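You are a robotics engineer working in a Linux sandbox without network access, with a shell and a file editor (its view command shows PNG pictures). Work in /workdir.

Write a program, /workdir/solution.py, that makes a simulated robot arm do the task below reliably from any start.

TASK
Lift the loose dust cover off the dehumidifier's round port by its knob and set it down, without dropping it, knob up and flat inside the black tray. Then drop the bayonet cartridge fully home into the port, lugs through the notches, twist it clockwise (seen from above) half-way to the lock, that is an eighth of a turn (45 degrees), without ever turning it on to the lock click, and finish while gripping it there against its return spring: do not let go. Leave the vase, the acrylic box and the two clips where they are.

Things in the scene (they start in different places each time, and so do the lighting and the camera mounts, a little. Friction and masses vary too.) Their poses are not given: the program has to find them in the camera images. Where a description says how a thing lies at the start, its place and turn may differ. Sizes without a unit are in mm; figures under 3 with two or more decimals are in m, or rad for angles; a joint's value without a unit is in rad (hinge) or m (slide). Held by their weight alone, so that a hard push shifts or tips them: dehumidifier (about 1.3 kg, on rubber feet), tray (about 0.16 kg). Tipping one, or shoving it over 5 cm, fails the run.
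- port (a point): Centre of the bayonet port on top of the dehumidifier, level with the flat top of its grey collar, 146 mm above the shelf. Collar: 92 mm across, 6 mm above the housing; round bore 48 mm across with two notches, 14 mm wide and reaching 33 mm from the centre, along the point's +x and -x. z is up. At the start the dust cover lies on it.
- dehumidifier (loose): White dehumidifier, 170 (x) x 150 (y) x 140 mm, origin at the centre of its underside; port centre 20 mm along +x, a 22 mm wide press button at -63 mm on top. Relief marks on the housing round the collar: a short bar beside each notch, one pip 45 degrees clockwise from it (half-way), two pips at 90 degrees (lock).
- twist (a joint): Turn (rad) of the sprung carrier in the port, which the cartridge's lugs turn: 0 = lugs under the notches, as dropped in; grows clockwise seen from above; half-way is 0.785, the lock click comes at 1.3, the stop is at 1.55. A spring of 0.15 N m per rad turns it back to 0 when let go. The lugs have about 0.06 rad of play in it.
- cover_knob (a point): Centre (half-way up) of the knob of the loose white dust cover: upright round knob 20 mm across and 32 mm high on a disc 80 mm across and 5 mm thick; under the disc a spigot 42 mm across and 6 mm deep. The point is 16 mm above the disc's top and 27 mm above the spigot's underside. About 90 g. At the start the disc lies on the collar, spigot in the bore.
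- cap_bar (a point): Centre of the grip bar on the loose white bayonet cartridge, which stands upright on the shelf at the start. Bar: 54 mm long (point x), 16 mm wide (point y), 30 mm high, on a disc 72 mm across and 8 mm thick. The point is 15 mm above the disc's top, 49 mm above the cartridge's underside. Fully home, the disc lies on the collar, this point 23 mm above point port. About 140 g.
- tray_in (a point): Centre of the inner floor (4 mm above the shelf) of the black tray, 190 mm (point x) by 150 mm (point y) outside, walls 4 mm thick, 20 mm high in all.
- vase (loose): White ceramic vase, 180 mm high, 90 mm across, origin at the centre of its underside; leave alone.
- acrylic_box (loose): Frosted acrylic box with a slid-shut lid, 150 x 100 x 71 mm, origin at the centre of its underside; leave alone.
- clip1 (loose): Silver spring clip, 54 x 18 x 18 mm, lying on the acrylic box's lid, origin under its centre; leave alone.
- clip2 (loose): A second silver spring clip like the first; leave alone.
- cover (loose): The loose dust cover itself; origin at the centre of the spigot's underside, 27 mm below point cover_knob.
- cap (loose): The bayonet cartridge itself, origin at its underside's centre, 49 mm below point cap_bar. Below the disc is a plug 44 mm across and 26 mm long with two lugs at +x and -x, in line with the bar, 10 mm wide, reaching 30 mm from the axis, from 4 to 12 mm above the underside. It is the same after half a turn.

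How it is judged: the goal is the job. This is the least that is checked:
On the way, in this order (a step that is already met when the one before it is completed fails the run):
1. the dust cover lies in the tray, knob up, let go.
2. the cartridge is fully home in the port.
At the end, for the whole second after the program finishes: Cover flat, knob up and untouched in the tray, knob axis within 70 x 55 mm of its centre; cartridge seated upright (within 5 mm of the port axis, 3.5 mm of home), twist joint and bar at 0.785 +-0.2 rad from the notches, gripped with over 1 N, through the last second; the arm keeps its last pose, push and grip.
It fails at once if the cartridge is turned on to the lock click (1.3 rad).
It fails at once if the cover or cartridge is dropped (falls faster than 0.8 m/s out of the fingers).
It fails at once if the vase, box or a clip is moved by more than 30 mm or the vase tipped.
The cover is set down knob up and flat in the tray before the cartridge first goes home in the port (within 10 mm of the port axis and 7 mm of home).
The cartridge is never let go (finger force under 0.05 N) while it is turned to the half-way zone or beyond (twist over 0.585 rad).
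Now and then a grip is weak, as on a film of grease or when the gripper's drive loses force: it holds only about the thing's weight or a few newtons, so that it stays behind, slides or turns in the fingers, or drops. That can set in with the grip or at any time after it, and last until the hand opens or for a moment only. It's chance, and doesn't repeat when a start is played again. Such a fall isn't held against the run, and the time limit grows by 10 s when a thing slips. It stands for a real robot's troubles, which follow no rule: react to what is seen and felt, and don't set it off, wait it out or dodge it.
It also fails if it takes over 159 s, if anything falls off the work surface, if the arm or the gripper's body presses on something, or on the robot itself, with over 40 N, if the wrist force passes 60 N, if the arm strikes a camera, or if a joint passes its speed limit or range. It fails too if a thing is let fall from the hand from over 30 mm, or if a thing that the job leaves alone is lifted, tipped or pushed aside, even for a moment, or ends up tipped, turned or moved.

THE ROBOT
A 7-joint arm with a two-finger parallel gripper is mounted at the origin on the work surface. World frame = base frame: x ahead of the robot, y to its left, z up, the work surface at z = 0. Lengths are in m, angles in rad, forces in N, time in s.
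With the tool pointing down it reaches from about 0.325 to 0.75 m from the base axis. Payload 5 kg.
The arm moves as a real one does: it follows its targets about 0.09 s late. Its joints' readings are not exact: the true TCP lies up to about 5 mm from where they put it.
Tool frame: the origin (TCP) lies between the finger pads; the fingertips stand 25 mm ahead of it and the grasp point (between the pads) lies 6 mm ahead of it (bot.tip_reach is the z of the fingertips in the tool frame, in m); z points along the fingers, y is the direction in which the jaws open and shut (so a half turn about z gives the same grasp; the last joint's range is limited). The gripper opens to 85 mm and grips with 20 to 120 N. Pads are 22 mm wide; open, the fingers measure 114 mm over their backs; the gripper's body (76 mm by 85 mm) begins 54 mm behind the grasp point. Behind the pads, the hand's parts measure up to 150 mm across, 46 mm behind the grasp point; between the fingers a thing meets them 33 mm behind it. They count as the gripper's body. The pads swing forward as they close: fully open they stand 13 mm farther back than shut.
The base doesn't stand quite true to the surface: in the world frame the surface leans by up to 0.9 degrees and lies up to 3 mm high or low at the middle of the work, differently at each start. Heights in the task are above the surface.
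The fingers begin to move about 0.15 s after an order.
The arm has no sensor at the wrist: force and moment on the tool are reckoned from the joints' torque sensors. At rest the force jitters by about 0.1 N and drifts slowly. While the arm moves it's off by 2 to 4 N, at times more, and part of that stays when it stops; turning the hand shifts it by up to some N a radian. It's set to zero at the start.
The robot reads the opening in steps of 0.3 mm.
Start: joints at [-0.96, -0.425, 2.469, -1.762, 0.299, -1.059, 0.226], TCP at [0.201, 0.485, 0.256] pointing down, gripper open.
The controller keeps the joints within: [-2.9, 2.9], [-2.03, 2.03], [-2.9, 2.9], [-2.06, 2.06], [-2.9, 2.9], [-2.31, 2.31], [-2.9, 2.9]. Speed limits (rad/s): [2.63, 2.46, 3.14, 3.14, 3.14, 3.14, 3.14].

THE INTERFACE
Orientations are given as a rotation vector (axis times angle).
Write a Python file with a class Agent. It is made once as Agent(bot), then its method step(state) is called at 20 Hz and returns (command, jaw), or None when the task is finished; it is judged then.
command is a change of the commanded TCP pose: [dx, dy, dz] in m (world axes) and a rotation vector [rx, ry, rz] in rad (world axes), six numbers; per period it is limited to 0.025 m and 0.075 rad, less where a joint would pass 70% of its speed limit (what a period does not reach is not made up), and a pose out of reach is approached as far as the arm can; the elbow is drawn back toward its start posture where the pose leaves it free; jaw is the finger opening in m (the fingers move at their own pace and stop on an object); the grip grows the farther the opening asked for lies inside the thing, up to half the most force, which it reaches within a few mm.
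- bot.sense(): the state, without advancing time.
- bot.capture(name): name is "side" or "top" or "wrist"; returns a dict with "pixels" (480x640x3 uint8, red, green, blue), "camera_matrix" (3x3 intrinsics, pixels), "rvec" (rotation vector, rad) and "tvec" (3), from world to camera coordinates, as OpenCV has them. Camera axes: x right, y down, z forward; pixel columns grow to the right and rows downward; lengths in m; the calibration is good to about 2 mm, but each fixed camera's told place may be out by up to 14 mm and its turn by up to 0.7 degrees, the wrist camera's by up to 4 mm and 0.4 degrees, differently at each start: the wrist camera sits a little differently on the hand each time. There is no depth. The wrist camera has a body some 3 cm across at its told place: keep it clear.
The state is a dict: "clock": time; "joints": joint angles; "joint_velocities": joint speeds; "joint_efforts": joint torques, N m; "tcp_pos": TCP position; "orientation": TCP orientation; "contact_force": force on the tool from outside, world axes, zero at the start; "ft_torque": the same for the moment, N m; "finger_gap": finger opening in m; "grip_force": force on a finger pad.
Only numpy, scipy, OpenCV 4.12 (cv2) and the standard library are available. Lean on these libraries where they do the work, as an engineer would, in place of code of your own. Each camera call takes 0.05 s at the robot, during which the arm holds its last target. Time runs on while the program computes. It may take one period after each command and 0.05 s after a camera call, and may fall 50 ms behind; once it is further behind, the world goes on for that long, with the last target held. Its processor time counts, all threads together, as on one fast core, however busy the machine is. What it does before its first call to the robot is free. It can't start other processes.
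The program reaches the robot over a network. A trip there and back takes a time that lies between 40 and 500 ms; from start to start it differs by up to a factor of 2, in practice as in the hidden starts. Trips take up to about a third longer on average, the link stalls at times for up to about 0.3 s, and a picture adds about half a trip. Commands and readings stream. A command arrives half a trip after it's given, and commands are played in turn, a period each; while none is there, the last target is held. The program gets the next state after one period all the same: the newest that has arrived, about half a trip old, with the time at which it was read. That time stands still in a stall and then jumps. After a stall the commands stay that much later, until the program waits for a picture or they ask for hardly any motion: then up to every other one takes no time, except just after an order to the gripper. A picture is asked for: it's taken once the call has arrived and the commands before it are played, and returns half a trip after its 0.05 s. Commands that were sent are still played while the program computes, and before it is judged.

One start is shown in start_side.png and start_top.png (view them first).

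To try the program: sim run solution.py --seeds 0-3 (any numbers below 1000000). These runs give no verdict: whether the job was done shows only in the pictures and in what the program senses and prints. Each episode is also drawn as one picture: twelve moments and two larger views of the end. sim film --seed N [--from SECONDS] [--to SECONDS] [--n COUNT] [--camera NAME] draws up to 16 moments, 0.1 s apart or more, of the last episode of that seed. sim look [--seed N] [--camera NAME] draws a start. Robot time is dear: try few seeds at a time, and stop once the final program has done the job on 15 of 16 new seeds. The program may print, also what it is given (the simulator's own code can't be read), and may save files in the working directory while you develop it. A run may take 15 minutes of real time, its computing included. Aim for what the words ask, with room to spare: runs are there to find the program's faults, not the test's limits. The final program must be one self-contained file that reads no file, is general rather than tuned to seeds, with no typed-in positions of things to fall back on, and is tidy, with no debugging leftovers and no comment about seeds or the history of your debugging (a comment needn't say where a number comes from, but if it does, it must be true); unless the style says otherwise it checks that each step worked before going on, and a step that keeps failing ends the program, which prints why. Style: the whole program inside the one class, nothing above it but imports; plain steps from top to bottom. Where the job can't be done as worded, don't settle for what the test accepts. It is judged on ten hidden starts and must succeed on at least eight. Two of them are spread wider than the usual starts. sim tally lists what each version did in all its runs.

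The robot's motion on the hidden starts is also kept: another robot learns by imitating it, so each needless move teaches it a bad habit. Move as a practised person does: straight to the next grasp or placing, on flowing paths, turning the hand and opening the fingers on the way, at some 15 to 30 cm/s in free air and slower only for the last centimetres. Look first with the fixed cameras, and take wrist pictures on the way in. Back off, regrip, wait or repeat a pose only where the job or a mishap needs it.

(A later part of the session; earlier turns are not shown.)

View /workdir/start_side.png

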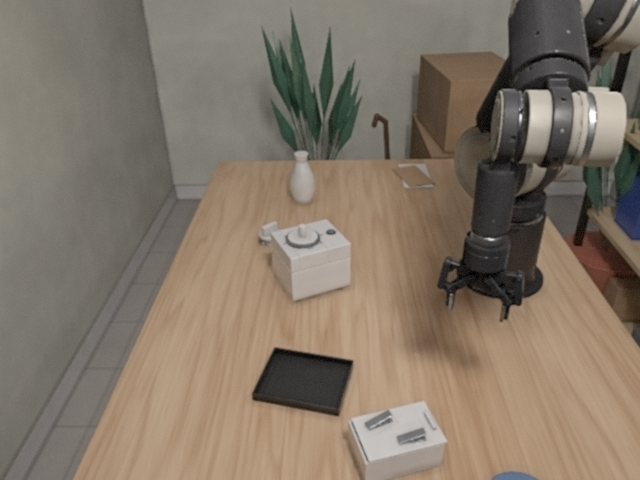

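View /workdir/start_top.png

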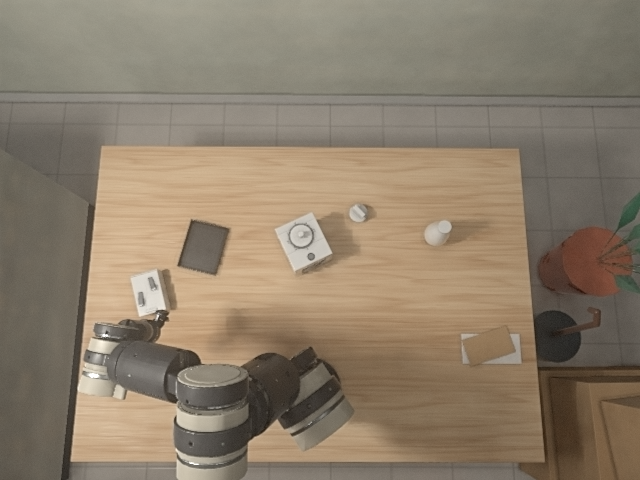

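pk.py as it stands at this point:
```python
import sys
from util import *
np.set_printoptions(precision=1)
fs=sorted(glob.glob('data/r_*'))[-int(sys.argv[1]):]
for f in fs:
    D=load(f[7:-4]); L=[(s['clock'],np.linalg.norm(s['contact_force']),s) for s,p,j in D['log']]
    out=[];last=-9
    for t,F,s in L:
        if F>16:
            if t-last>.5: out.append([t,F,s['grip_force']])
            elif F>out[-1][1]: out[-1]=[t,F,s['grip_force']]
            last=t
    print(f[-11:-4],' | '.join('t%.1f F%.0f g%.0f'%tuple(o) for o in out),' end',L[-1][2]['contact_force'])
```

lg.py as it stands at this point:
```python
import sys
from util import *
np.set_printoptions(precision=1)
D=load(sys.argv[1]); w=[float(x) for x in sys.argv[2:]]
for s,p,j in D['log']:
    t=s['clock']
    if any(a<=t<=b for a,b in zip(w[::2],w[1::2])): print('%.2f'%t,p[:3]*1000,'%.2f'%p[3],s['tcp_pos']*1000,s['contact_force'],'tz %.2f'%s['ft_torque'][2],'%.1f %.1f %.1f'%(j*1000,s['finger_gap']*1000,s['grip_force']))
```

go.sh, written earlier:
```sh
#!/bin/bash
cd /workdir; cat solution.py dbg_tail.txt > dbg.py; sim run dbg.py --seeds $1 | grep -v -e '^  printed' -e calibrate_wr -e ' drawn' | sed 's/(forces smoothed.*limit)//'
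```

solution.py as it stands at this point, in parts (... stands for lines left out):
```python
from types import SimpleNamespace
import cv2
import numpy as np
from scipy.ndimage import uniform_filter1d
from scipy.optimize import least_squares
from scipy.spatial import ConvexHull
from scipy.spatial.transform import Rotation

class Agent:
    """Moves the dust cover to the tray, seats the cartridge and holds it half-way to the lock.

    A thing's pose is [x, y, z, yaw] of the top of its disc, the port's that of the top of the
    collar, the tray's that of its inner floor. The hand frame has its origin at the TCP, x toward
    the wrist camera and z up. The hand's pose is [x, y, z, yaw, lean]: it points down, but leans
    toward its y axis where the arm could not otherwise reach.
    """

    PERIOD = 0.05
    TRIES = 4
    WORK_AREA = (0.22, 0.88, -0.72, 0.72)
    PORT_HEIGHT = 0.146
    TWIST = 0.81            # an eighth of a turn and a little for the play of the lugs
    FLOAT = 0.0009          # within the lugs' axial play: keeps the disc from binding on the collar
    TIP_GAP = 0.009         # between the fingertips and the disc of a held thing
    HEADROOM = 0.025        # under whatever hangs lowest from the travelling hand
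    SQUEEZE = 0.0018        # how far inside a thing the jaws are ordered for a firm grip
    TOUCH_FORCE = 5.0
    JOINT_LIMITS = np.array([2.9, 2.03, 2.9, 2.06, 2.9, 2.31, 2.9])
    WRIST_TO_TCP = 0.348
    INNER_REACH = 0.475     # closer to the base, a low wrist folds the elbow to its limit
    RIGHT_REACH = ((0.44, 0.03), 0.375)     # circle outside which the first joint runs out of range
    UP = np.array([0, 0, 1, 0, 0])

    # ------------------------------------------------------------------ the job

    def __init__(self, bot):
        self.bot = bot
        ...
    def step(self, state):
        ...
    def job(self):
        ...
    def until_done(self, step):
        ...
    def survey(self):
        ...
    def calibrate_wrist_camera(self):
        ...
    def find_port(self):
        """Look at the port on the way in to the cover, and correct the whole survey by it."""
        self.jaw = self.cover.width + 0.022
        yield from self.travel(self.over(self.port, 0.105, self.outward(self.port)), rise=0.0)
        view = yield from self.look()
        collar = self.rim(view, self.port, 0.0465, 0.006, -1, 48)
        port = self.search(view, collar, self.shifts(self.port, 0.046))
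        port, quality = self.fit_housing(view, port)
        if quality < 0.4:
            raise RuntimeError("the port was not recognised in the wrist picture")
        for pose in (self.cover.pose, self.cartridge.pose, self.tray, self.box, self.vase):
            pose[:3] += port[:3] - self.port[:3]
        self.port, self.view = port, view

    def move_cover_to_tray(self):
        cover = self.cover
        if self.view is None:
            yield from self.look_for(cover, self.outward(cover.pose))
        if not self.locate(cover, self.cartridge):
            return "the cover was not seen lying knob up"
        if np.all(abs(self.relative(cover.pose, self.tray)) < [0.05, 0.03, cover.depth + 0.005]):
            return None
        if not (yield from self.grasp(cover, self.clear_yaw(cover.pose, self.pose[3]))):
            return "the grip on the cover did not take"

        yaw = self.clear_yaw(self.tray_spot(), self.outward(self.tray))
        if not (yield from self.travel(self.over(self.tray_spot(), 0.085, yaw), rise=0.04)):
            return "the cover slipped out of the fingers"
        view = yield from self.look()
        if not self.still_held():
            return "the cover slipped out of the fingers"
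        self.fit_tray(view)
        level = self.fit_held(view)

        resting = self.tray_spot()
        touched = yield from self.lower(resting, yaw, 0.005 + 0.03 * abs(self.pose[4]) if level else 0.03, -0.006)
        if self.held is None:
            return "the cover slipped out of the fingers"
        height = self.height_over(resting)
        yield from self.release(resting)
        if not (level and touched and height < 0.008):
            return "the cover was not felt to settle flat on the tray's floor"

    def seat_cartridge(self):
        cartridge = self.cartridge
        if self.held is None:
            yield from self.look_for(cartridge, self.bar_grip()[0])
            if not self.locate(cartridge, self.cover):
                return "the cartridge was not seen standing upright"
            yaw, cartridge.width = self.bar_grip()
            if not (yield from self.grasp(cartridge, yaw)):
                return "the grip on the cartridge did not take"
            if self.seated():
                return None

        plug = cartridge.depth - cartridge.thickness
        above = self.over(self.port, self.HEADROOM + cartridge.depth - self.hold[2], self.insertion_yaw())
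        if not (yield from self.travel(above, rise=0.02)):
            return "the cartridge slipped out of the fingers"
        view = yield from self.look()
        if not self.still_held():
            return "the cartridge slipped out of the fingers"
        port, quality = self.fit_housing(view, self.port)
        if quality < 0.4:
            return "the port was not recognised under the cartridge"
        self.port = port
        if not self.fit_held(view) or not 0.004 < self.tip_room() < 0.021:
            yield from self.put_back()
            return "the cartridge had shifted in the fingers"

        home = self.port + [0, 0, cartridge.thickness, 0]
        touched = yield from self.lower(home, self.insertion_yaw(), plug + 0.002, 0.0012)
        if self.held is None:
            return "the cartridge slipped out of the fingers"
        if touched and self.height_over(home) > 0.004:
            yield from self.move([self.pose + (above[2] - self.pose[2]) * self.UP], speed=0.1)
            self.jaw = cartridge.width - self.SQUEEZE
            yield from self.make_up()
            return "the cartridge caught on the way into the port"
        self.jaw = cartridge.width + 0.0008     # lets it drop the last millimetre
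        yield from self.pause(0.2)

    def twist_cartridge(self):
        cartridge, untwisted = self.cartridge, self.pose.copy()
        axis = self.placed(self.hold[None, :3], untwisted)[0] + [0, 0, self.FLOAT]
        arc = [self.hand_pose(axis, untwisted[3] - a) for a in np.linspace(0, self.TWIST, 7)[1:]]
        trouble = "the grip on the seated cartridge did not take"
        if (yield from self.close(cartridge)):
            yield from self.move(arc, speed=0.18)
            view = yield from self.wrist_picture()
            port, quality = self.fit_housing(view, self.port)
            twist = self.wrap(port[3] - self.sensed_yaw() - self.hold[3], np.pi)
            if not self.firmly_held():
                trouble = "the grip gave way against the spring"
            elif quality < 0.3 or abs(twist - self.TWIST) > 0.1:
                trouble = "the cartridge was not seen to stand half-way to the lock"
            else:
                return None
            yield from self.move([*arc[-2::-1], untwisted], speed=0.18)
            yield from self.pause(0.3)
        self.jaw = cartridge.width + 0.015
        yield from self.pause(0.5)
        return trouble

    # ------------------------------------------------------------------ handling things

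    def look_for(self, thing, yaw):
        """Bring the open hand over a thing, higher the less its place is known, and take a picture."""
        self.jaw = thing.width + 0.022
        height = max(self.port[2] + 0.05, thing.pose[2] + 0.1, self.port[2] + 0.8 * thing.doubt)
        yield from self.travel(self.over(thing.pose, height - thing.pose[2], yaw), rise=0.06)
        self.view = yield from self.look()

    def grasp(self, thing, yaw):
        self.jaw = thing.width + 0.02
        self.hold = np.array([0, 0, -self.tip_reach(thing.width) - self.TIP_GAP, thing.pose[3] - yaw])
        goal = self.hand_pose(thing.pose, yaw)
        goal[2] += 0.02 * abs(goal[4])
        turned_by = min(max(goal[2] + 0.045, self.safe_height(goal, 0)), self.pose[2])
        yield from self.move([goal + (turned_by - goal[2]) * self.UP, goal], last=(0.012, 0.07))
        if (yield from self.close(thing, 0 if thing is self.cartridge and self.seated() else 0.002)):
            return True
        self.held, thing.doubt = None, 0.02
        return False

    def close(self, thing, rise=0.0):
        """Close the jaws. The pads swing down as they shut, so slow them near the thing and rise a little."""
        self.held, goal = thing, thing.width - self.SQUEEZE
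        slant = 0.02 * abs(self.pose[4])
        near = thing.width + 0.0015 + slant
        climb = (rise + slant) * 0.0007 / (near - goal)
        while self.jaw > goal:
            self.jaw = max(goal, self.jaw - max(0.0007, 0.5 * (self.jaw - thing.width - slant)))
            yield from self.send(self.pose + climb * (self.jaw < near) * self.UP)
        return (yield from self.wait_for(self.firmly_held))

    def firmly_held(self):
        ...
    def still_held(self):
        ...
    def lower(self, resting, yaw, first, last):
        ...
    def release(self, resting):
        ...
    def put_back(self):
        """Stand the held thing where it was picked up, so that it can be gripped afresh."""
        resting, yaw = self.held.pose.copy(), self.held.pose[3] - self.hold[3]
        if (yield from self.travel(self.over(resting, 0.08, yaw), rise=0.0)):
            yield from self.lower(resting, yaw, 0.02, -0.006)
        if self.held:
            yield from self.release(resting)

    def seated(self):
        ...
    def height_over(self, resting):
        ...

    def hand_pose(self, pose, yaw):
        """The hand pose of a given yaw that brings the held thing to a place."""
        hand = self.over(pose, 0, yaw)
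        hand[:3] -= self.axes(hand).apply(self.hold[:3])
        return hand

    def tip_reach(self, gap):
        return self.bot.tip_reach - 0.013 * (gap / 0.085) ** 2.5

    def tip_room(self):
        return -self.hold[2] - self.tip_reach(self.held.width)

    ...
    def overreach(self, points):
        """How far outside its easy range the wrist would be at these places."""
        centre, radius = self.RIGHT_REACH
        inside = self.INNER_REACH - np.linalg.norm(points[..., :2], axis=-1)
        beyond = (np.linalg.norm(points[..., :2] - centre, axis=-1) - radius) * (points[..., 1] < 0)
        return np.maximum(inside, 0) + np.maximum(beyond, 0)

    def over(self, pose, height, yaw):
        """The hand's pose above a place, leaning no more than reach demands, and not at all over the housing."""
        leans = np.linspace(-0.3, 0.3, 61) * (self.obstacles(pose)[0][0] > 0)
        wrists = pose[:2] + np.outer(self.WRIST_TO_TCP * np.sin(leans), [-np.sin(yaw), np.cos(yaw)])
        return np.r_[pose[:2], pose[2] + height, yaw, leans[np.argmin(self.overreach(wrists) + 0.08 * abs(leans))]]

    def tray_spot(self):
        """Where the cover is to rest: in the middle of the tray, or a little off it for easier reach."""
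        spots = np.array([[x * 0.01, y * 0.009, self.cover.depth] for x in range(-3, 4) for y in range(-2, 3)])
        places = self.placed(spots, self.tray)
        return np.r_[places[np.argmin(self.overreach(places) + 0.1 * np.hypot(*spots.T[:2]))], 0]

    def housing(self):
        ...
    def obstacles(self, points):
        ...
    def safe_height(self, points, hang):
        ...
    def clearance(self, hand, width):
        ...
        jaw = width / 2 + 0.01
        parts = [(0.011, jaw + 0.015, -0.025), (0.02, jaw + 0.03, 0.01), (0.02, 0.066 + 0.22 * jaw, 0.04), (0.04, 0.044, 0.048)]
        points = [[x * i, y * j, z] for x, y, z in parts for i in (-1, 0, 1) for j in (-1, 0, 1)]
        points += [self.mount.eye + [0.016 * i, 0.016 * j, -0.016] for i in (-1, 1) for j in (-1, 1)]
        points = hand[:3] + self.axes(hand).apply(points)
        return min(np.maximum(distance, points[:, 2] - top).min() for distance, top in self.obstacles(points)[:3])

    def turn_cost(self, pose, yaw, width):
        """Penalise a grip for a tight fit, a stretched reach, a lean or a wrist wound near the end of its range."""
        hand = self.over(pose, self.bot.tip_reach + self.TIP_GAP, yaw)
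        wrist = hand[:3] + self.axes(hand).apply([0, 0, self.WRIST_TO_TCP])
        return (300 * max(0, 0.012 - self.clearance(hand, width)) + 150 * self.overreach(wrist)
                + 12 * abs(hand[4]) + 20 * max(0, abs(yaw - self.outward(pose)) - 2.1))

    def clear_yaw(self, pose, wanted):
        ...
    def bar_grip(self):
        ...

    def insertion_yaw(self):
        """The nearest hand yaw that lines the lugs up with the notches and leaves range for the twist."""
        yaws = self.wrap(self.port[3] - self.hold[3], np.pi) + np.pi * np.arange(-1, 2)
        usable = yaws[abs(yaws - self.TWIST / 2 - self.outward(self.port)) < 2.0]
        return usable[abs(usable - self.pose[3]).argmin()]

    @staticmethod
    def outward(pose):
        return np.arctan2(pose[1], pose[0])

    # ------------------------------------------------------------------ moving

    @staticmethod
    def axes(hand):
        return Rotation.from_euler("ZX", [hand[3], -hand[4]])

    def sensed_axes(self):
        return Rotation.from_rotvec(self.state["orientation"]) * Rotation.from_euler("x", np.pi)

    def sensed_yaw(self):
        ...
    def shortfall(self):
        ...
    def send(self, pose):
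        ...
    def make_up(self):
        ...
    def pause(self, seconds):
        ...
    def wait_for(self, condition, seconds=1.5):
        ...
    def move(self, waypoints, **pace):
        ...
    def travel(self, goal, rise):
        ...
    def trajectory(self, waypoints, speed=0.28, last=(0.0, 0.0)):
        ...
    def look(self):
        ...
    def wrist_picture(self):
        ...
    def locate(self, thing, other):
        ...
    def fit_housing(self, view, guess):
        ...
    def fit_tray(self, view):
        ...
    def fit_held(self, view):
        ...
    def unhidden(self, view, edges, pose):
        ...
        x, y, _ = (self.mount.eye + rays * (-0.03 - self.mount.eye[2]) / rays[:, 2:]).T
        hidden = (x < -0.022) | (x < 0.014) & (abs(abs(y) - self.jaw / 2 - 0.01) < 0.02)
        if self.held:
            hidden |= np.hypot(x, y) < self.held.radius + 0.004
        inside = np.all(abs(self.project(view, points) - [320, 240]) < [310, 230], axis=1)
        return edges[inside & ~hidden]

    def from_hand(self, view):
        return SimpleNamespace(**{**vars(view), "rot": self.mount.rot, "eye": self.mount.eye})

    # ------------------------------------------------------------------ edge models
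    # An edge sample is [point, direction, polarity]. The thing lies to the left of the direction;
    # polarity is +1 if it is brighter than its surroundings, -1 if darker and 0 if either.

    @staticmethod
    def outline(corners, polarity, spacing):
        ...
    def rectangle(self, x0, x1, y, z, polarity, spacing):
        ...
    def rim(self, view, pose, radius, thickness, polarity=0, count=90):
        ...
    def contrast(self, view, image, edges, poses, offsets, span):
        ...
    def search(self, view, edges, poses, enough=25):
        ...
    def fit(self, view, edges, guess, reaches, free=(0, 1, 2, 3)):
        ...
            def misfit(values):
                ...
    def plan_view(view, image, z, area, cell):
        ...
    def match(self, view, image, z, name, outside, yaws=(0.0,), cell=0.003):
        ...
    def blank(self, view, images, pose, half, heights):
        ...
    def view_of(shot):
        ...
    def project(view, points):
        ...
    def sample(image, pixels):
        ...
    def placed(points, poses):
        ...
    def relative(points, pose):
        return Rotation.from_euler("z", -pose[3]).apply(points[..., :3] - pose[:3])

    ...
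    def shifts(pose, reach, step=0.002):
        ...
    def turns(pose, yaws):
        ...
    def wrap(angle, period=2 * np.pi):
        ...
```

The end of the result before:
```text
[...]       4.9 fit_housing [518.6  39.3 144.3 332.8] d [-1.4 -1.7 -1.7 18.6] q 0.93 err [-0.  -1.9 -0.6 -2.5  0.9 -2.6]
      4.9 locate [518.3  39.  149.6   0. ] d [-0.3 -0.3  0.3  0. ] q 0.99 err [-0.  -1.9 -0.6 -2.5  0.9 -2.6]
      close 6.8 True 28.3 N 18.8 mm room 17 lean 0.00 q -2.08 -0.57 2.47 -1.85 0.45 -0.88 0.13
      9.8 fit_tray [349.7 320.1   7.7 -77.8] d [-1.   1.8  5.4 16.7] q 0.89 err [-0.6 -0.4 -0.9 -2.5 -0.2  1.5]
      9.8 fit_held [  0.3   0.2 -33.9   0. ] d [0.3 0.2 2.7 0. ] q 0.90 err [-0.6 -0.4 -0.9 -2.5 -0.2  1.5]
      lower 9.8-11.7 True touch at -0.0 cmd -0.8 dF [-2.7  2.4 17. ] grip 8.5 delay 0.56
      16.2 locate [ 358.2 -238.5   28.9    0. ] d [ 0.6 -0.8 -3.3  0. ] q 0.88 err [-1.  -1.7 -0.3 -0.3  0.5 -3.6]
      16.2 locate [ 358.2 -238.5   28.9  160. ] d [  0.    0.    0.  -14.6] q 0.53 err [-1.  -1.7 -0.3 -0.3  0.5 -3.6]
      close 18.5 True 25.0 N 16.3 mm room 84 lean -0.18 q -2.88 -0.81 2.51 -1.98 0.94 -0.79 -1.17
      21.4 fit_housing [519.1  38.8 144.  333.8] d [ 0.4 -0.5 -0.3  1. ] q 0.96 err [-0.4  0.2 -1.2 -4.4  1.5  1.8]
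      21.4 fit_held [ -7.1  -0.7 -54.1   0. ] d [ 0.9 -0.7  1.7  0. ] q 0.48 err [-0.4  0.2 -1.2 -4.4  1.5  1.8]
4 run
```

```bash
cd /workdir; python3 - <<'E'
s=open('solution.py').read()
def rep(a,b,n=1):
    global s
    assert s.count(a)==n,(s.count(a),a); s=s.replace(a,b)
def block(a,b,new):
    global s
    i=s.index(a); k=s.index(b,i); s=s[:i]+new+s[k:]
rep("""    toward its y axis where the arm could not otherwise reach.
""","""    about the jaws' axis where the arm could not otherwise reach, and keeps that lean from the grip
    to the release, so that a held thing stays level.
""")
rep("""    RIGHT_REACH =""","""    OUTER_REACH = 0.735
    RIGHT_REACH =""")
rep("""        yield from self.travel(self.over(self.port, 0.105, self.outward(self.port)), rise=0.0)""","""        grip = self.cover_grip()
        yield from self.travel(self.over(self.port, 0.105, grip.yaw, grip.lean), rise=0.0)""")
rep("self.look_for(cover, self.outward(cover.pose))","self.look_for(cover, self.cover_grip())")
rep("self.grasp(cover, self.clear_yaw(cover.pose, self.pose[3]))","self.grasp(cover, self.cover_grip())")
rep("""        yaw = self.clear_yaw(self.tray_spot(), self.outward(self.tray))
        if not (yield from self.travel(self.over(self.tray_spot(), 0.085, yaw), rise=0.04)):""","""        yaw = self.grip.end_yaw
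        if not (yield from self.travel(self.hand_pose(self.tray_spot(), yaw) + 0.05 * self.UP, rise=0.04)):""")
rep("0.005 + 0.03 * abs(self.pose[4]) if level","0.005 if level")
rep("height < 0.008","height < 0.006")
rep("self.bar_grip()[0])","self.cartridge_grip())")
rep("""            yaw, cartridge.width = self.bar_grip()
            if not (yield from self.grasp(cartridge, yaw)):""","""            if not (yield from self.grasp(cartridge, self.cartridge_grip())):""")
rep("""        above = self.over(self.port, self.HEADROOM + cartridge.depth - self.hold[2], self.insertion_yaw())
""","""        above = self.hand_pose(self.port, self.insertion_yaw()) + (self.HEADROOM + cartridge.depth) * self.UP
""")
rep("def look_for(self, thing, yaw):","def look_for(self, thing, grip):")
rep("""        self.jaw = thing.width + 0.022
        height =""","""        self.jaw = grip.width + 0.02
        height =""")
rep("height - thing.pose[2], yaw)","height - thing.pose[2], grip.yaw, grip.lean)")
block("    def grasp(","        turned_by =",'''    def grasp(self, thing, grip):
        self.grip, thing.width, self.jaw = grip, grip.width, grip.width + 0.02
        self.hold = np.array([-0.015 * grip.lean, 0, -self.tip_reach(grip.width) - self.TIP_GAP, thing.pose[3] - grip.yaw])
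        goal = self.hand_pose(thing.pose, grip.yaw)
''')
block("        slant = ","        return (yield from self.wait_for(self.firmly","""        while self.jaw > goal:
            self.jaw = max(goal, self.jaw - max(0.0007, 0.5 * (self.jaw - thing.width)))
            yield from self.send(self.pose + rise / 5 * (self.jaw < thing.width + 0.0015) * self.UP)
""")
rep("""        resting, yaw = self.held.pose.copy(), self.held.pose[3] - self.hold[3]
        if (yield from self.travel(self.over(resting, 0.08, yaw), rise=0.0)):""","""        resting, yaw = self.held.pose.copy(), self.grip.yaw
        if (yield from self.travel(self.hand_pose(resting, yaw) + 0.04 * self.UP, rise=0.0)):""")
block("        hand = self.over(pose, 0, yaw)","    def tip_reach","""        return np.r_[self.placed(-self.hold[None, :3], np.r_[pose[:3], yaw])[0], yaw, self.grip.lean]

    @staticmethod
    def over(pose, height, yaw, lean):
        return np.r_[pose[:2], pose[2] + height, yaw, lean]

""")
rep("return -self.hold[2] - self.tip_reach(self.held.width)","return -self.hold[2] - self.tip_reach(self.held.width) - 0.008 * abs(self.grip.lean)")
block("        inside = self.INNER","    def tray_spot","""        radial = np.linalg.norm(points[..., :2], axis=-1)
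        beyond = (np.linalg.norm(points[..., :2] - centre, axis=-1) - radius) * (points[..., 1] < 0)
        return abs(radial - np.clip(radial, self.INNER_REACH, self.OUTER_REACH)) + np.maximum(beyond, 0)

""")
block("    def turn_cost(","    @staticmethod\n    def outward",'''    def awkwardness(self, pose, yaw, lean, width):
        """Penalise holding a thing at a pose for a tight fit, a stretched reach or a wound-up wrist."""
        hand = self.over(pose, self.bot.tip_reach + self.TIP_GAP, yaw, lean)
        wrist = hand[:3] + self.axes(hand).apply([0, 0, self.WRIST_TO_TCP])
        wound = abs(yaw - self.outward(pose))
        return (300 * max(0, 0.012 - self.clearance(hand, width)) + 150 * self.overreach(wrist)
                + 0.15 * wound ** 2 + 20 * max(0, wound - 2.3))

    def best_grip(self, start, end, options, twist=0.0):
        """The easiest way to take a thing from start to end; an option is (penalty, width, yaws, end yaws)."""
        best = SimpleNamespace(cost=np.inf)
        for lean in sorted(np.arange(-12, 13) * 0.025, key=abs):
            for penalty, width, yaws, end_yaws in options:
                penalty += 12 * abs(lean)
                if penalty > best.cost:
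                    continue
                first, yaw = min((self.awkwardness(start, a, lean, width) + 0.25 * abs(a - self.pose[3]), a) for a in yaws)
                last, end_yaw = min((max(self.awkwardness(end, b, lean, width) for b in {a, a - twist})
                                     + 0.15 * abs(a - yaw), a) for a in end_yaws)
                if penalty + first + last < best.cost:
                    best = SimpleNamespace(cost=penalty + first + last, width=width, yaw=yaw, end_yaw=end_yaw, lean=lean)
        return best

    def cover_grip(self):
        turns = np.arange(-6, 7) * 0.35
        start, end = self.cover.pose, self.tray_spot()
        return self.best_grip(start, end, [(0, 0.02, self.pose[3] + turns, self.outward(end) + turns)])

    def cartridge_grip(self):
        """Grip the bar across, or by its ends where room or reach is short."""
        home = self.port + [0, 0, self.cartridge.thickness, 0]
        bar, notches = self.wrap(self.cartridge.pose[3], np.pi), self.wrap(self.port[3], np.pi)
        across, by_ends = np.pi * np.arange(-1, 2), np.pi * np.arange(-1.5, 2)
        options = [(0, 0.016, bar + across, notches + across), (2.0, 0.054, bar + by_ends, notches + by_ends)]
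        return self.best_grip(self.cartridge.pose, home, options, self.TWIST)

    def insertion_yaw(self):
        """The planned hand yaw, trimmed so that the lugs line up with the notches."""
        return self.grip.end_yaw + self.wrap(self.port[3] - self.hold[3] - self.grip.end_yaw, np.pi)

''')
rep('Rotation.from_euler("ZX", [hand[3], -hand[4]])','Rotation.from_euler("ZY", hand[3:])')
rep("""    def from_hand(self, view):
        return SimpleNamespace(**{**vars(view), "rot": self.mount.rot, "eye": self.mount.eye})""","""    def from_hand(self, view):
        \"\"\"The same picture, posed in a level frame at the TCP that turns with the hand.\"\"\"
        lean = Rotation.from_euler("y", self.pose[4]).as_matrix()
        return SimpleNamespace(**{**vars(view), "rot": self.mount.rot @ lean.T, "eye": lean @ self.mount.eye})""")
rep("""        trouble = "the grip on the seated""","""        speed = 0.18 / (1 + 5 * abs(untwisted[4]))     # a leaning hand swings the whole arm round
        trouble = "the grip on the seated""")
s=s.replace("speed=0.18)","speed=speed)")
rep("""        return Rotation.from_euler("z", -pose[3]).apply(points[..., :3] - pose[:3])""","""        c, s = np.cos(pose[3]), np.sin(pose[3])
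        return (points[..., :3] - pose[:3]) @ [[c, -s, 0], [s, c, 0], [0, 0, 1]]""")
open('solution.py','w').write(s)
E
./go.sh 45,118,134,180; python3 pk.py 4
```

```text
seed 45: ran (29.51 s, 0.44 s of it while the program computed)
  peaks : {'wrist_N': 23.22, 'joint_speed': 0.68}
    data/r_1799220380643608264
      4.9 fit_housing [575.4 -64.2 148.1 374.1] d [-0.6 -0.2  2.1 25. ] q 0.90 err [-0.3 -2.1 -1.7 -2.   2.8 -3.3]
      4.9 locate [575.4 -64.3 153.6   0. ] d [-0.  -0.1  0.5  0. ] q 0.99 err [-0.3 -2.1 -1.7 -2.   2.8 -3.3]
      close 6.8 True 25.5 N 18.8 mm room 17 lean 0.00 q -2.44 -0.65 2.60 -1.62 0.39 -0.98 -0.79
      9.5 fit_tray [605.3 250.    7.9 169.7] d [-0.1 -0.8  1.8 -4.8] q 1.00 err [-0.7 -0.8 -2.7 -4.   2.1  1. ]
      9.5 fit_held [  0.6   0.  -34.3   0. ] d [0.6 0.  1.3 0. ] q 0.76 err [-0.7 -0.8 -2.7 -4.   2.1  1. ]
      lower 9.5-11.3 True touch at -0.3 cmd -0.8 dF [-3.5  3.2 18. ] grip 7.7 delay 0.47
      15.9 locate [ 448.9 -395.2   34.9    0. ] d [-0.5  0.1 -1.2  0. ] q 0.98 err [-0.9 -1.4 -0.6 -0.3  1.  -2.3]
      15.9 locate [ 448.9 -395.2   34.9 2584.4] d [ 0.   0.   0.  36.2] q 0.43 err [-0.9 -1.4 -0.6 -0.3  1.  -2.3]
      close 18.0 True 20.5 N 15.7 mm room 37 lean -0.30 q -2.90 -1.05 2.20 -1.88 1.48 -0.68 -0.99
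      21.0 fit_housing [575.7 -63.7 146.6 364.7] d [ 0.3  0.6 -1.5 -9.4] q 0.89 err [-0.1 -0.1 -2.4 -2.7  1.3  0.9]
      21.0 fit_held [  5.1  -0.2 -35.5   0. ] d [ 0.6 -0.2  1.3  0. ] q 0.80 err [-0.1 -0.1 -2.4 -2.7  1.3  0.9]
      lower 21.0-24.0 False touch at 7.2 cmd 1.2 dF [-0.6 -0.5  2. ] grip 9.3 delay 0.47
      close 24.8 True 30.5 N 15.4 mm room 18 lean -0.30 q -2.23 -0.67 2.19 -1.89 0.97 -0.74 -0.93
      28.0 fit_housing [575.5 -63.2 146.2 374.3] d [-0.1  0.5 -0.4  9.6] q 0.76 err [-0.  -1.1 -1.5  1.2 -0.  -1.1]
    Done: the cover is in the tray and the cartridge is held half-way to the lock.
seed 118: ran (34.04 s, 0.42 s of it while the program computed)
  peaks : {'wrist_N': 22.81, 'joint_speed': 0.34}
    data/r_1799220380644482355
      5.2 fit_housing [ 676.1   49.6  148.2 -345.4] d [ -0.9   0.6   2.2 -13.8] q 0.74 err [-0.1 -2.  -2.1 -2.3  2.4 -2.2]
      5.2 locate [675.9  49.4 153.2   0. ] d [-0.2 -0.1 -0.   0. ] q 0.97 err [-0.1 -2.  -2.1 -2.3  2.4 -2.2]
      close 7.2 True 28.1 N 18.8 mm room 16 lean 0.00 q -2.43 -0.88 2.66 -1.16 0.40 -1.19 -0.60
      10.5 fit_tray [387.8 388.5   7.8 146.2] d [-0.3 -0.   1.6 11.7] q 1.00 err [-0.7 -0.1 -1.2 -2.4 -0.2  2.4]
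      10.5 fit_held [  0.4   0.  -33.8   0. ] d [0.4 0.  1.8 0. ] q 0.90 err [-0.7 -0.1 -1.2 -2.4 -0.2  2.4]
      lower 10.5-12.6 True touch at 0.2 cmd -1.0 dF [-4.6  1.4 15.6] grip 7.5 delay 0.61
      18.3 locate [ 482.8 -399.3   29.8    0. ] d [-0.3  1.1 -6.4  0. ] q 1.00 err [-1.4 -1.6 -1.2 -1.5  2.8 -2.2]
      18.3 locate [ 482.8 -399.3   29.8 2094.2] d [  0.   0.   0. -70.] q 0.40 err [-1.4 -1.6 -1.2 -1.5  2.8 -2.2]
      close 20.5 True 31.2 N 15.4 mm room 15 lean -0.28 q -2.81 -1.09 2.26 -1.77 1.14 -0.59 -0.07
      24.1 fit_housing [ 675.6   50.9  147.7 -351.5] d [-0.5  1.4 -0.5 -6.1] q 0.94 err [-0.2 -0.2 -1.1 -2.5  0.8  0.6]
      24.1 fit_held [  5.   -0.3 -33.5   0. ] d [-0.2 -0.3 -0.7  0. ] q 0.91 err [-0.2 -0.2 -1.1 -2.5  0.8  0.6]
      lower 24.1-28.3 False touch at 5.9 cmd 1.2 dF [0.7 0.  1. ] grip 9.8 delay 0.61
      close 29.2 True 24.4 N 15.4 mm room 16 lean -0.28 q -2.14 -0.75 2.49 -1.62 0.33 -0.73 0.65
      32.5 fit_housing [ 676.3   51.4  147.3 -352.3] d [ 0.7  0.5 -0.4 -0.9] q 0.72 err [-0.2 -0.5 -0.4  0.8  0.4 -0.4]
    Done: the cover is in the tray and the cartridge is held half-way to the lock.
seed 134: ran (30.49 s, 0.47 s of it while the program computed)
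  peaks : {'wrist_N': 17.49, 'joint_speed': 0.31}
    data/r_1799220380692237117
      4.8 fit_housing [518.6  38.6 144.2 332. ] d [ 0.6 -2.4 -1.8 17.9] q 0.83 err [-0.  -1.9 -0.7 -1.6  1.1 -3.3]
      4.8 locate [518.6  38.4 149.4   0. ] d [-0.  -0.2  0.2  0. ] q 1.00 err [-0.  -1.9 -0.7 -1.6  1.1 -3.3]
      close 6.8 True 23.5 N 19.2 mm room 16 lean 0.00 q -2.12 -0.53 2.55 -1.85 0.38 -0.87 -0.59
      9.7 fit_tray [349.8 320.3   7.  -76.9] d [-0.8 -0.4  4.8 17.7] q 0.88 err [-0.5 -0.5 -1.1 -3.  -0.2  1.4]
      9.7 fit_held [ -0.7   0.2 -33.5   0. ] d [0.3 0.2 2.1 0. ] q 0.85 err [-0.5 -0.5 -1.1 -3.  -0.2  1.4]
      lower 9.7-11.6 True touch at 0.2 cmd -0.9 dF [-1.8  1.2 17.1] grip 8.7 delay 0.56
      16.1 locate [ 357.4 -238.6   28.2    0. ] d [-0.2 -0.3 -4.   0. ] q 0.79 err [-0.8 -1.4 -0.2 -0.1  0.2 -2.8]
      16.1 locate [ 357.4 -238.6   28.2  161.2] d [  0.    0.    0.  -13.3] q 0.47 err [-0.8 -1.4 -0.2 -0.1  0.2 -2.8]
      close 18.3 True 31.9 N 15.4 mm room 92 lean 0.18 q -2.67 -0.83 2.54 -2.04 0.68 -0.67 -0.76
      21.1 fit_housing [518.8  38.5 143.9 335.1] d [ 0.2 -0.1 -0.3  3.1] q 0.92 err [ 0.1  0.2 -1.3 -3.1  1.   1.5]
      21.1 fit_held [ -3.   -0.2 -32.3   0. ] d [ 1.6 -0.2  3.5  0. ] q 0.88 err [ 0.1  0.2 -1.3 -3.1  1.   1.5]
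      lower 21.1-25.3 False touch at 5.5 cmd 1.2 dF [0.7 0.3 0.7] grip 10.1 delay 0.56
      close 26.2 True 25.6 N 15.4 mm room 15 lean 0.18 q -2.22 -0.68 2.59 -1.61 0.39 -1.14 -0.10
      29.0 fit_housing [519.   39.2 145.5 332.1] d [ 0.2  0.7  1.7 -3.1] q 0.91 err [-0.  -0.2 -0.5 -1.5  0.1  0.7]
    Done: the cover is in the tray and the cartridge is held half-way to the lock.
seed 180: ran (27.2 s, 0.32 s of it while the program computed)
  peaks : {'wrist_N': 18.42, 'joint_speed': 0.36}
    data/r_1799220381324557272
      4.8 fit_housing [ 466.2  -23.5  146.2 -350.8] d [-1.8  0.5  0.2 33.1] q 0.84 err [-0.2 -1.7 -0.4 -0.9  0.6 -3.1]
      4.8 locate [466.2 -23.7 151.    0. ] d [ 0.  -0.1 -0.2  0. ] q 1.00 err [-0.2 -1.7 -0.4 -0.9  0.6 -3.1]
      close 6.9 True 25.6 N 19.2 mm room 16 lean 0.03 q -2.06 -0.49 2.36 -2.01 0.47 -0.85 -0.10
      9.6 fit_tray [ 504.6 -313.8    7.1  -89.1] d [-0.5  0.7  2.9 -9.1] q 0.99 err [-2.4 -1.4 -3.6 -1.8  7.5 -1.6]
      9.6 fit_held [  0.1  -0.  -33.8   0. ] d [ 0.4 -0.   1.8  0. ] q 0.99 err [-2.4 -1.4 -3.6 -1.8  7.5 -1.6]
      lower 9.6-11.6 True touch at 0.1 cmd -0.8 dF [-0.9  5.7 18. ] grip 7.9 delay 0.53
      15.5 locate [462.9 152.1  30.9   0. ] d [-1.3 -0.4 -3.3  0. ] q 0.90 err [-0.2  1.1 -0.3 -0.2 -0.7  3.1]
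      15.5 locate [462.9 152.1  30.9 186.5] d [ 0.   0.   0.  46.9] q 0.67 err [-0.2  1.1 -0.3 -0.2 -0.7  3.1]
      close 17.6 True 21.3 N 15.7 mm room 20 lean 0.05 q -1.89 -0.85 2.50 -1.91 0.81 -0.71 -0.09
      20.1 fit_housing [ 465.3  -23.   146.  -351.5] d [-0.9  0.5 -0.2 -0.7] q 0.74 err [-0.1 -1.  -0.1  1.  -0.4 -1.8]
      20.1 fit_held [ -0.1  -0.2 -35.9   0. ] d [-0.4 -0.2 -0.1  0. ] q 0.85 err [-0.1 -1.  -0.1  1.  -0.4 -1.8]
      lower 20.1-22.5 False touch at 8.6 cmd 1.2 dF [ 1.  -1.1 -0.9] grip 9.3 delay 0.53
      close 23.4 True 30.4 N 15.4 mm room 20 lean 0.05 q -2.04 -0.63 2.19 -1.95 0.66 -0.96 0.16
      25.7 fit_housing [ 466.3  -22.1  147.3 -352.8] d [ 1.   0.9  1.3 -1.2] q 0.80 err [-0.4 -0.2 -0.2  0.6  1.1  0.4]
    Done: the cover is in the tray and the cartridge is held half-way to the lock.
4 run
3608264 t11.7 F19 g8  end [-1.7  3.3  2.9]
4482355   end [-4.2 -1.6  7.6]
2237117 t11.8 F18 g9  end [-1.7  3.4 -1.4]
4557272 t11.6 F20 g8  end [ 3.   6.7 -0.1]
```

```bash
cd /workdir; sed 's/(2.0, 0.054/(-9.0, 0.054/' solution.py > exp.py; cat dbg_tail.txt >> exp.py; sim run exp.py --seeds 5 | tail -16; python3 lg.py $(ls data/r_* | tail -1 | cut -c8-26) 17 19.2 20.5 27 | awk 'NR%4==0'
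```

```bash
cd /workdir; sleep 100; ./go.sh 200-207 > o.txt; grep -v -e ' fit_' -e ' locate' o.txt | cut -c1-120
```

```text
      4.9 locate [515.8  63.8 152.1   0. ] d [-0.3 -0.9 -0.1  0. ] q 1.00 err [ 0.1 -1.7 -0.7 -1.6  0.9 -3.1]
      close 6.8 True 28.0 N 18.8 mm room 16 lean 0.00 q -2.07 -0.53 2.54 -1.85 0.38 -0.88 -0.54
      9.9 fit_tray [ 560.6 -256.5    2.1 -135.5] d [-0.5 -0.3 -3.  -1. ] q 0.99 err [-1.3 -1.5 -1.7 -1.   3.  -1.9]
      9.9 fit_held [ -0.5   0.3 -33.6   0. ] d [0.5 0.3 2.  0. ] q 0.74 err [-1.3 -1.5 -1.7 -1.   3.  -1.9]
      lower 9.9-11.9 True touch at 0.9 cmd -1.1 dF [-2.   2.9 15.2] grip 7.9 delay 0.60
      16.2 locate [516.8 237.1  32.9   0. ] d [-0.2 -0.6 -2.2  0. ] q 0.90 err [-0.5  0.1 -1.2 -3.1  0.3  1.4]
      16.2 locate [516.8 237.1  32.9 844.6] d [  0.    0.    0.  -28.1] q 0.51 err [-0.5  0.1 -1.2 -3.1  0.3  1.4]
      close 18.4 True 36.8 N 53.4 mm room 17 lean 0.00 q -1.91 -0.89 2.61 -1.70 0.63 -0.73 1.11
      21.8 fit_housing [ 516.7   65.   146.8 -255.5] d [ 0.6  0.3 -0.3  5.3] q 0.75 err [-0.  -0.6 -0.1  1.  -0.1 -1.3]
      21.8 fit_held [  2.3   0.2 -26.    0. ] d [1.3 0.2 3.8 0. ] q 0.89 err [-0.  -0.6 -0.1  1.  -0.1 -1.3]
      lower 21.8-27.0 False touch at 5.0 cmd 1.2 dF [-0.9 -0.7 -0.1] grip 17.0 delay 0.60
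      close 28.0 True 29.0 N 53.7 mm room 10 lean 0.00 q -2.12 -0.51 2.63 -1.86 0.32 -0.86 -0.96
      30.2 fit_housing [ 516.1   64.   147.3 -260.3] d [-0.6 -1.   0.5 -4.8] q 0.92 err [ 0.4 -0.3 -0.   0.3 -0.9 -0.2]
    Done: the cover is in the tray and the cartridge is held half-way to the lock.
seed 5 drawn, picture: /workdir/pics/film_43_5.png
1 run
17.16 [516.8 237.1  65.5] -0.73 [519.  237.9 170.3] [ 4.5 -2.7  1.5] tz -0.90 74.0 74.1 0.0
17.36 [516.8 237.1  62.8] -0.73 [517.4 238.1 124.3] [ 3.4 -1.9  1. ] tz -0.75 74.0 74.1 0.0
17.56 [516.8 237.1  63.2] -0.73 [516.  235.4  82. ] [ 3.6 -4.2 -0.4] tz -0.83 55.2 74.1 0.0
17.76 [516.8 237.1  64.8] -0.73 [516.7 236.3  66.1] [ 3.3 -2.5 -1.1] tz -0.72 52.4 74.1 0.0
17.96 [516.8 237.1  65.2] -0.73 [517.  238.1  64. ] [ 3.7 -2.6 -1.2] tz -0.81 52.2 74.1 0.0
18.16 [516.8 237.1  65.2] -0.73 [517. 238.  64.] [ 3.5 -3.2 -1. ] tz -0.79 52.2 60.0 0.0
18.36 [516.8 237.1  65.2] -0.73 [516.9 237.3  64.9] [ 3.4 -2.2 -2.1] tz -0.72 52.2 53.7 18.1
18.56 [516.8 237.1  70.5] -0.73 [517.  237.5  65.6] [ 3.4 -2.5 -1.8] tz -0.72 52.2 53.1 51.5
18.76 [516.8 236.5  98.2] -0.72 [516.9 237.   65.2] [ 3.2 -2.6 -1.6] tz -0.71 52.2 53.1 51.5
18.96 [516.8 229.4 144.4] -0.63 [516.9 237.1  65.2] [ 3.2 -2.5 -1.4] tz -0.70 52.2 53.1 51.5
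19.16 [516.7 216.3 189.2] -0.48 [516.8 236.4  68.2] [ 2.3 -2.2 -1.9] tz -0.51 52.2 53.1 51.5
20.66 [516.1  68.4 236. ] 1.27 [516.4 127.6 238.4] [ 1.8  0.  -0.5] tz -0.18 52.2 53.1 51.4
20.86 [516.1  64.8 236. ] 1.31 [516.4 105.4 238.5] [ 1.6  0.1 -0.6] tz -0.06 52.2 53.1 51.4
21.84 [516.1  64.7 234.1] 1.31 [516.   65.3 236. ] [ 1.5 -0.3 -1.1] tz 0.19 53.8 53.1 51.4
22.04 [516.2  63.7 224.2] 1.31 [516.1  64.7 236. ] [ 1.7 -0.6 -1.3] tz 0.23 53.8 53.1 51.4
22.24 [516.3  62.8 216.8] 1.32 [516.1  64.7 236. ] [ 1.6 -0.2 -1.3] tz 0.16 53.8 53.1 51.4
22.44 [516.3  62.7 212.5] 1.32 [516.1  64.7 235. ] [ 1.5 -0.8 -0.1] tz 0.27 53.8 53.7 26.7
22.64 [516.3  62.7 209.9] 1.32 [516.3  64.  226.1] [ 0.8  0.3 -0.5] tz 0.03 53.8 53.7 17.1
22.84 [516.3  62.7 208.4] 1.32 [515.9  62.3 216.4] [ 0.7 -0.3 -1.4] tz 0.11 53.8 53.7 17.1
23.04 [516.3  62.7 207.1] 1.32 [516.4  62.6 213.1] [ 1.  -1.  -1.8] tz 0.26 53.8 53.7 17.1
23.24 [516.3  62.7 205.8] 1.32 [516.4  62.9 210.6] [ 0.9 -1.3 -1.1] tz 0.32 53.8 53.7 17.1
23.44 [516.3  62.7 204.6] 1.32 [516.3  62.7 208.6] [ 0.2 -0.9 -0.5] tz 0.19 53.8 53.7 17.1
23.64 [516.3  62.7 203.3] 1.32 [516.4  62.8 207.5] [ 0.  -1.2 -0.9] tz 0.22 53.8 53.7 17.1
23.84 [516.3  62.7 202.1] 1.32 [516.4  62.8 206.2] [ 0.2 -2.7 -1.1] tz 0.54 53.8 53.7 17.1
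24.04 [516.3  62.7 200.8] 1.32 [516.3  62.7 204.8] [-0.1 -2.2 -1. ] tz 0.42 53.8 53.7 17.1
24.24 [516.3  62.7 199.5] 1.32 [516.4  62.7 203.6] [-0.6 -2.7  1.2] tz 0.48 53.8 53.7 17.2
24.44 [516.3  62.7 198.2] 1.32 [516.3  62.6 202.4] [-0.7 -2.7 -1.3] tz 0.31 53.8 53.7 17.0
24.64 [516.3  62.7 197. ] 1.32 [516.3  62.7 201.1] [-0.8 -3.  -1.7] tz 0.31 53.8 53.7 17.0
24.84 [516.3  62.7 195.7] 1.32 [516.3  62.7 199.8] [ 0.  -3.1 -1.6] tz 0.37 53.8 53.7 16.9
25.04 [516.3  62.7 194.4] 1.32 [516.3  62.7 198.5] [ 0.1 -2.9 -1.5] tz 0.31 53.8 53.7 16.9
25.24 [516.3  62.7 193.1] 1.32 [516.3  62.7 197.3] [ 0.5 -3.5 -1.6] tz 0.44 53.8 53.7 16.9
25.44 [516.3  62.7 191.9] 1.32 [516.3  62.7 196. ] [ 0.2 -3.2 -1.4] tz 0.35 53.8 53.7 16.9
25.64 [516.3  62.7 190.6] 1.32 [516.3  62.7 194.7] [-0.1 -3.  -0.8] tz 0.27 53.8 53.7 16.9
25.84 [516.3  62.7 189.3] 1.32 [516.3  62.7 193.4] [-0.3 -2.7 -0.5] tz 0.22 53.8 53.7 16.9
26.04 [516.3  62.7 188. ] 1.32 [516.3  62.7 192.2] [ 0.1 -2.5 -1. ] tz 0.22 53.8 53.7 16.9
26.24 [516.3  62.7 186.8] 1.32 [516.4  62.7 190.9] [ 0.6 -2.5 -0.2] tz 0.26 53.8 53.7 17.0
26.44 [516.3  62.7 185.5] 1.32 [516.3  62.7 189.6] [ 1.  -2.1 -1.1] tz 0.24 53.8 53.7 16.9
26.64 [516.3  62.7 184.2] 1.32 [516.3  62.7 188.3] [ 0.7 -1.4 -1. ] tz 0.08 53.8 53.7 17.0
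26.84 [516.3  62.7 182.9] 1.32 [516.3  62.7 187.1] [ 0.2 -1.  -0.7] tz 0.00 53.8 53.7 17.0
```

```text
seed 200: ran (30.05 s, 0.41 s of it while the program computed)
  peaks : {'wrist_N': 16.46, 'joint_speed': 0.32}
    data/r_1799220934253257410
      close 7.3 True 25.0 N 19.2 mm room 17 lean 0.00 q -2.44 -0.85 2.65 -1.22 0.40 -1.17 -0.63
      lower 10.7-12.7 True touch at -0.6 cmd -1.4 dF [ 1.1  5.4 16.3] grip 7.5 delay 0.58
      close 19.5 True 21.0 N 15.7 mm room 59 lean 0.03 q -1.45 -1.15 2.08 -1.97 1.34 -0.99 0.48
      lower 22.6-25.1 False touch at 9.1 cmd 1.2 dF [ 0.8 -1.4 -0.4] grip 9.8 delay 0.58
      close 26.1 True 22.4 N 15.4 mm room 20 lean 0.03 q -2.45 -0.88 2.61 -1.16 0.44 -1.23 0.55
    Done: the cover is in the tray and the cartridge is held half-way to the lock.
seed 201: ran (28.49 s, 0.65 s of it while the program computed)
  peaks : {'wrist_N': 27.06, 'joint_speed': 0.31}
    data/r_1799220934138195698
      close 6.4 True 25.9 N 19.2 mm room 15 lean 0.00 q -2.26 -0.58 2.57 -1.78 0.39 -0.90 -0.69
      lower 9.1-11.1 True touch at -0.3 cmd -0.9 dF [-3.5  3.4 18.7] grip 8.2 delay 0.45
      close 18.4 True 21.2 N 53.7 mm room 37 lean -0.20 q -2.87 -1.13 2.27 -1.70 0.98 -0.71 0.52
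      lower 21.3-23.5 False touch at 8.4 cmd 1.2 dF [0.8 1.8 0.5] grip 13.9 delay 0.45
      close 24.3 True 31.2 N 53.4 mm room 15 lean -0.20 q -2.00 -0.75 2.29 -1.81 0.44 -0.91 1.60
    Done: the cover is in the tray and the cartridge is held half-way to the lock.
seed 202: ran (30.82 s, 0.62 s of it while the program computed)
  peaks : {'wrist_N': 17.37, 'joint_speed': 0.55}
    data/r_1799220934188449433
      close 8.0 True 25.5 N 19.2 mm room 16 lean 0.10 q -2.24 -0.59 2.31 -1.97 0.50 -0.92 -0.68
      lower 10.9-12.9 True touch at 0.1 cmd -0.9 dF [ 0.6  5.5 17.2] grip 7.7 delay 0.53
      close 19.8 True 21.2 N 15.7 mm room 79 lean 0.05 q -1.41 -1.07 2.20 -1.92 1.16 -0.90 -0.73
      lower 23.0-26.2 False touch at 6.8 cmd 1.2 dF [-0.2  0.1  0.3] grip 10.0 delay 0.53
      close 27.1 True 33.3 N 15.4 mm room 16 lean 0.05 q -2.21 -0.79 2.04 -1.95 0.82 -1.01 -0.80
    Done: the cover is in the tray and the cartridge is held half-way to the lock.
seed 203: ran (26.62 s, 0.32 s of it while the program computed)
  peaks : {'wrist_N': 17.95, 'joint_speed': 0.44}
    data/r_1799220934137667868
      close 6.6 True 29.0 N 18.8 mm room 16 lean 0.00 q -2.45 -0.98 2.68 -0.96 0.40 -1.29 -0.53
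      lower 9.2-11.1 True touch at -0.1 cmd -0.8 dF [-3.7  1.7 17.7] grip 8.3 delay 0.46
      close 17.0 True 31.1 N 15.4 mm room 107 lean 0.00 q -2.77 -0.93 2.79 -1.42 0.37 -0.86 -1.77
      lower 20.2-22.3 False touch at 8.4 cmd 1.2 dF [ 0.7  2.1 -0.6] grip 9.8 delay 0.46
      close 23.1 True 22.9 N 15.4 mm room 20 lean 0.00 q -2.43 -0.99 2.62 -0.94 0.45 -1.30 0.60
    Done: the cover is in the tray and the cartridge is held half-way to the lock.
seed 204: ran (27.62 s, 0.33 s of it while the program computed)
  peaks : {'wrist_N': 15.99, 'joint_speed': 0.33}
    data/r_1799220986759408961
      close 6.7 True 22.5 N 19.2 mm room 17 lean 0.00 q -2.03 -0.46 2.51 -1.95 0.36 -0.84 -0.55
      lower 9.2-11.0 True touch at 0.6 cmd -0.7 dF [-2.5  0.8 16.4] grip 7.3 delay 0.55
      close 17.2 True 36.6 N 15.4 mm room 86 lean 0.00 q -2.83 -0.79 2.77 -1.77 0.43 -0.66 -1.38
      lower 20.2-23.1 False touch at 7.6 cmd 1.2 dF [-0.3 -0.5  0.2] grip 10.0 delay 0.55
      close 23.9 True 24.5 N 15.4 mm room 18 lean 0.00 q -1.91 -0.67 2.18 -1.91 0.69 -0.94 0.25
    Done: the cover is in the tray and the cartridge is held half-way to the lock.
seed 205: ran (30.68 s, 0.37 s of it while the program computed)
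  peaks : {'wrist_N': 16.91, 'joint_speed': 0.31}
    data/r_1799220987682831773
      close 6.9 True 20.2 N 19.2 mm room 16 lean 0.00 q -2.25 -0.73 2.62 -1.49 0.39 -1.04 -0.55
      lower 10.0-12.2 True touch at 0.0 cmd -1.1 dF [-4.  -0.8 17.7] grip 7.8 delay 0.60
      close 19.5 True 31.8 N 15.4 mm room 146 lean 0.10 q -2.76 -0.77 2.59 -2.03 0.75 -0.66 -0.12
      lower 22.6-25.6 False touch at 7.7 cmd 1.2 dF [-0.1 -0.2  0.6] grip 10.0 delay 0.60
      close 26.6 True 24.2 N 15.4 mm room 18 lean 0.10 q -2.33 -0.79 2.64 -1.33 0.45 -1.19 0.61
    Done: the cover is in the tray and the cartridge is held half-way to the lock.
seed 206: ran (30.72 s, 0.35 s of it while the program computed)
  peaks : {'wrist_N': 17.12, 'joint_speed': 0.31}
    data/r_1799220988643505408
      close 7.7 True 25.6 N 19.2 mm room 17 lean 0.00 q -2.65 -0.94 2.67 -1.05 0.40 -1.24 -0.77
      lower 10.8-13.5 True touch at -1.2 cmd -2.5 dF [-4.   2.2 17.5] grip 8.0 delay 0.62
      close 20.4 True 21.6 N 15.7 mm room 79 lean 0.00 q -2.88 -1.09 2.50 -1.33 0.71 -0.96 -0.06
      lower 23.2-25.9 False touch at 9.3 cmd 1.2 dF [-1.2  0.2  0.2] grip 10.3 delay 0.62
      close 26.9 True 30.1 N 15.4 mm room 19 lean 0.00 q -2.64 -0.94 2.64 -1.05 0.42 -1.25 0.25
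    Done: the cover is in the tray and the cartridge is held half-way to the lock.
seed 207: ran (31.9 s, 0.38 s of it while the program computed)
  peaks : {'wrist_N': 18.73, 'joint_speed': 0.32}
    data/r_1799220996022437985
      close 7.6 True 25.3 N 18.8 mm room 16 lean 0.00 q -2.53 -0.70 2.61 -1.53 0.39 -1.02 -0.85
      lower 11.4-13.6 True touch at -0.2 cmd -1.5 dF [-3.1  2.1 14.3] grip 7.8 delay 0.62
      close 21.3 True 20.4 N 15.7 mm room 28 lean -0.08 q -2.89 -1.12 2.36 -1.39 0.87 -0.91 -0.09
      lower 24.1-26.8 False touch at 9.0 cmd 1.2 dF [0.6 0.9 1.2] grip 9.3 delay 0.62
      close 27.8 True 29.3 N 15.4 mm room 19 lean -0.08 q -2.47 -0.65 2.55 -1.63 0.43 -0.91 -0.15
    Done: the cover is in the tray and the cartridge is held half-way to the lock.
8 run
```

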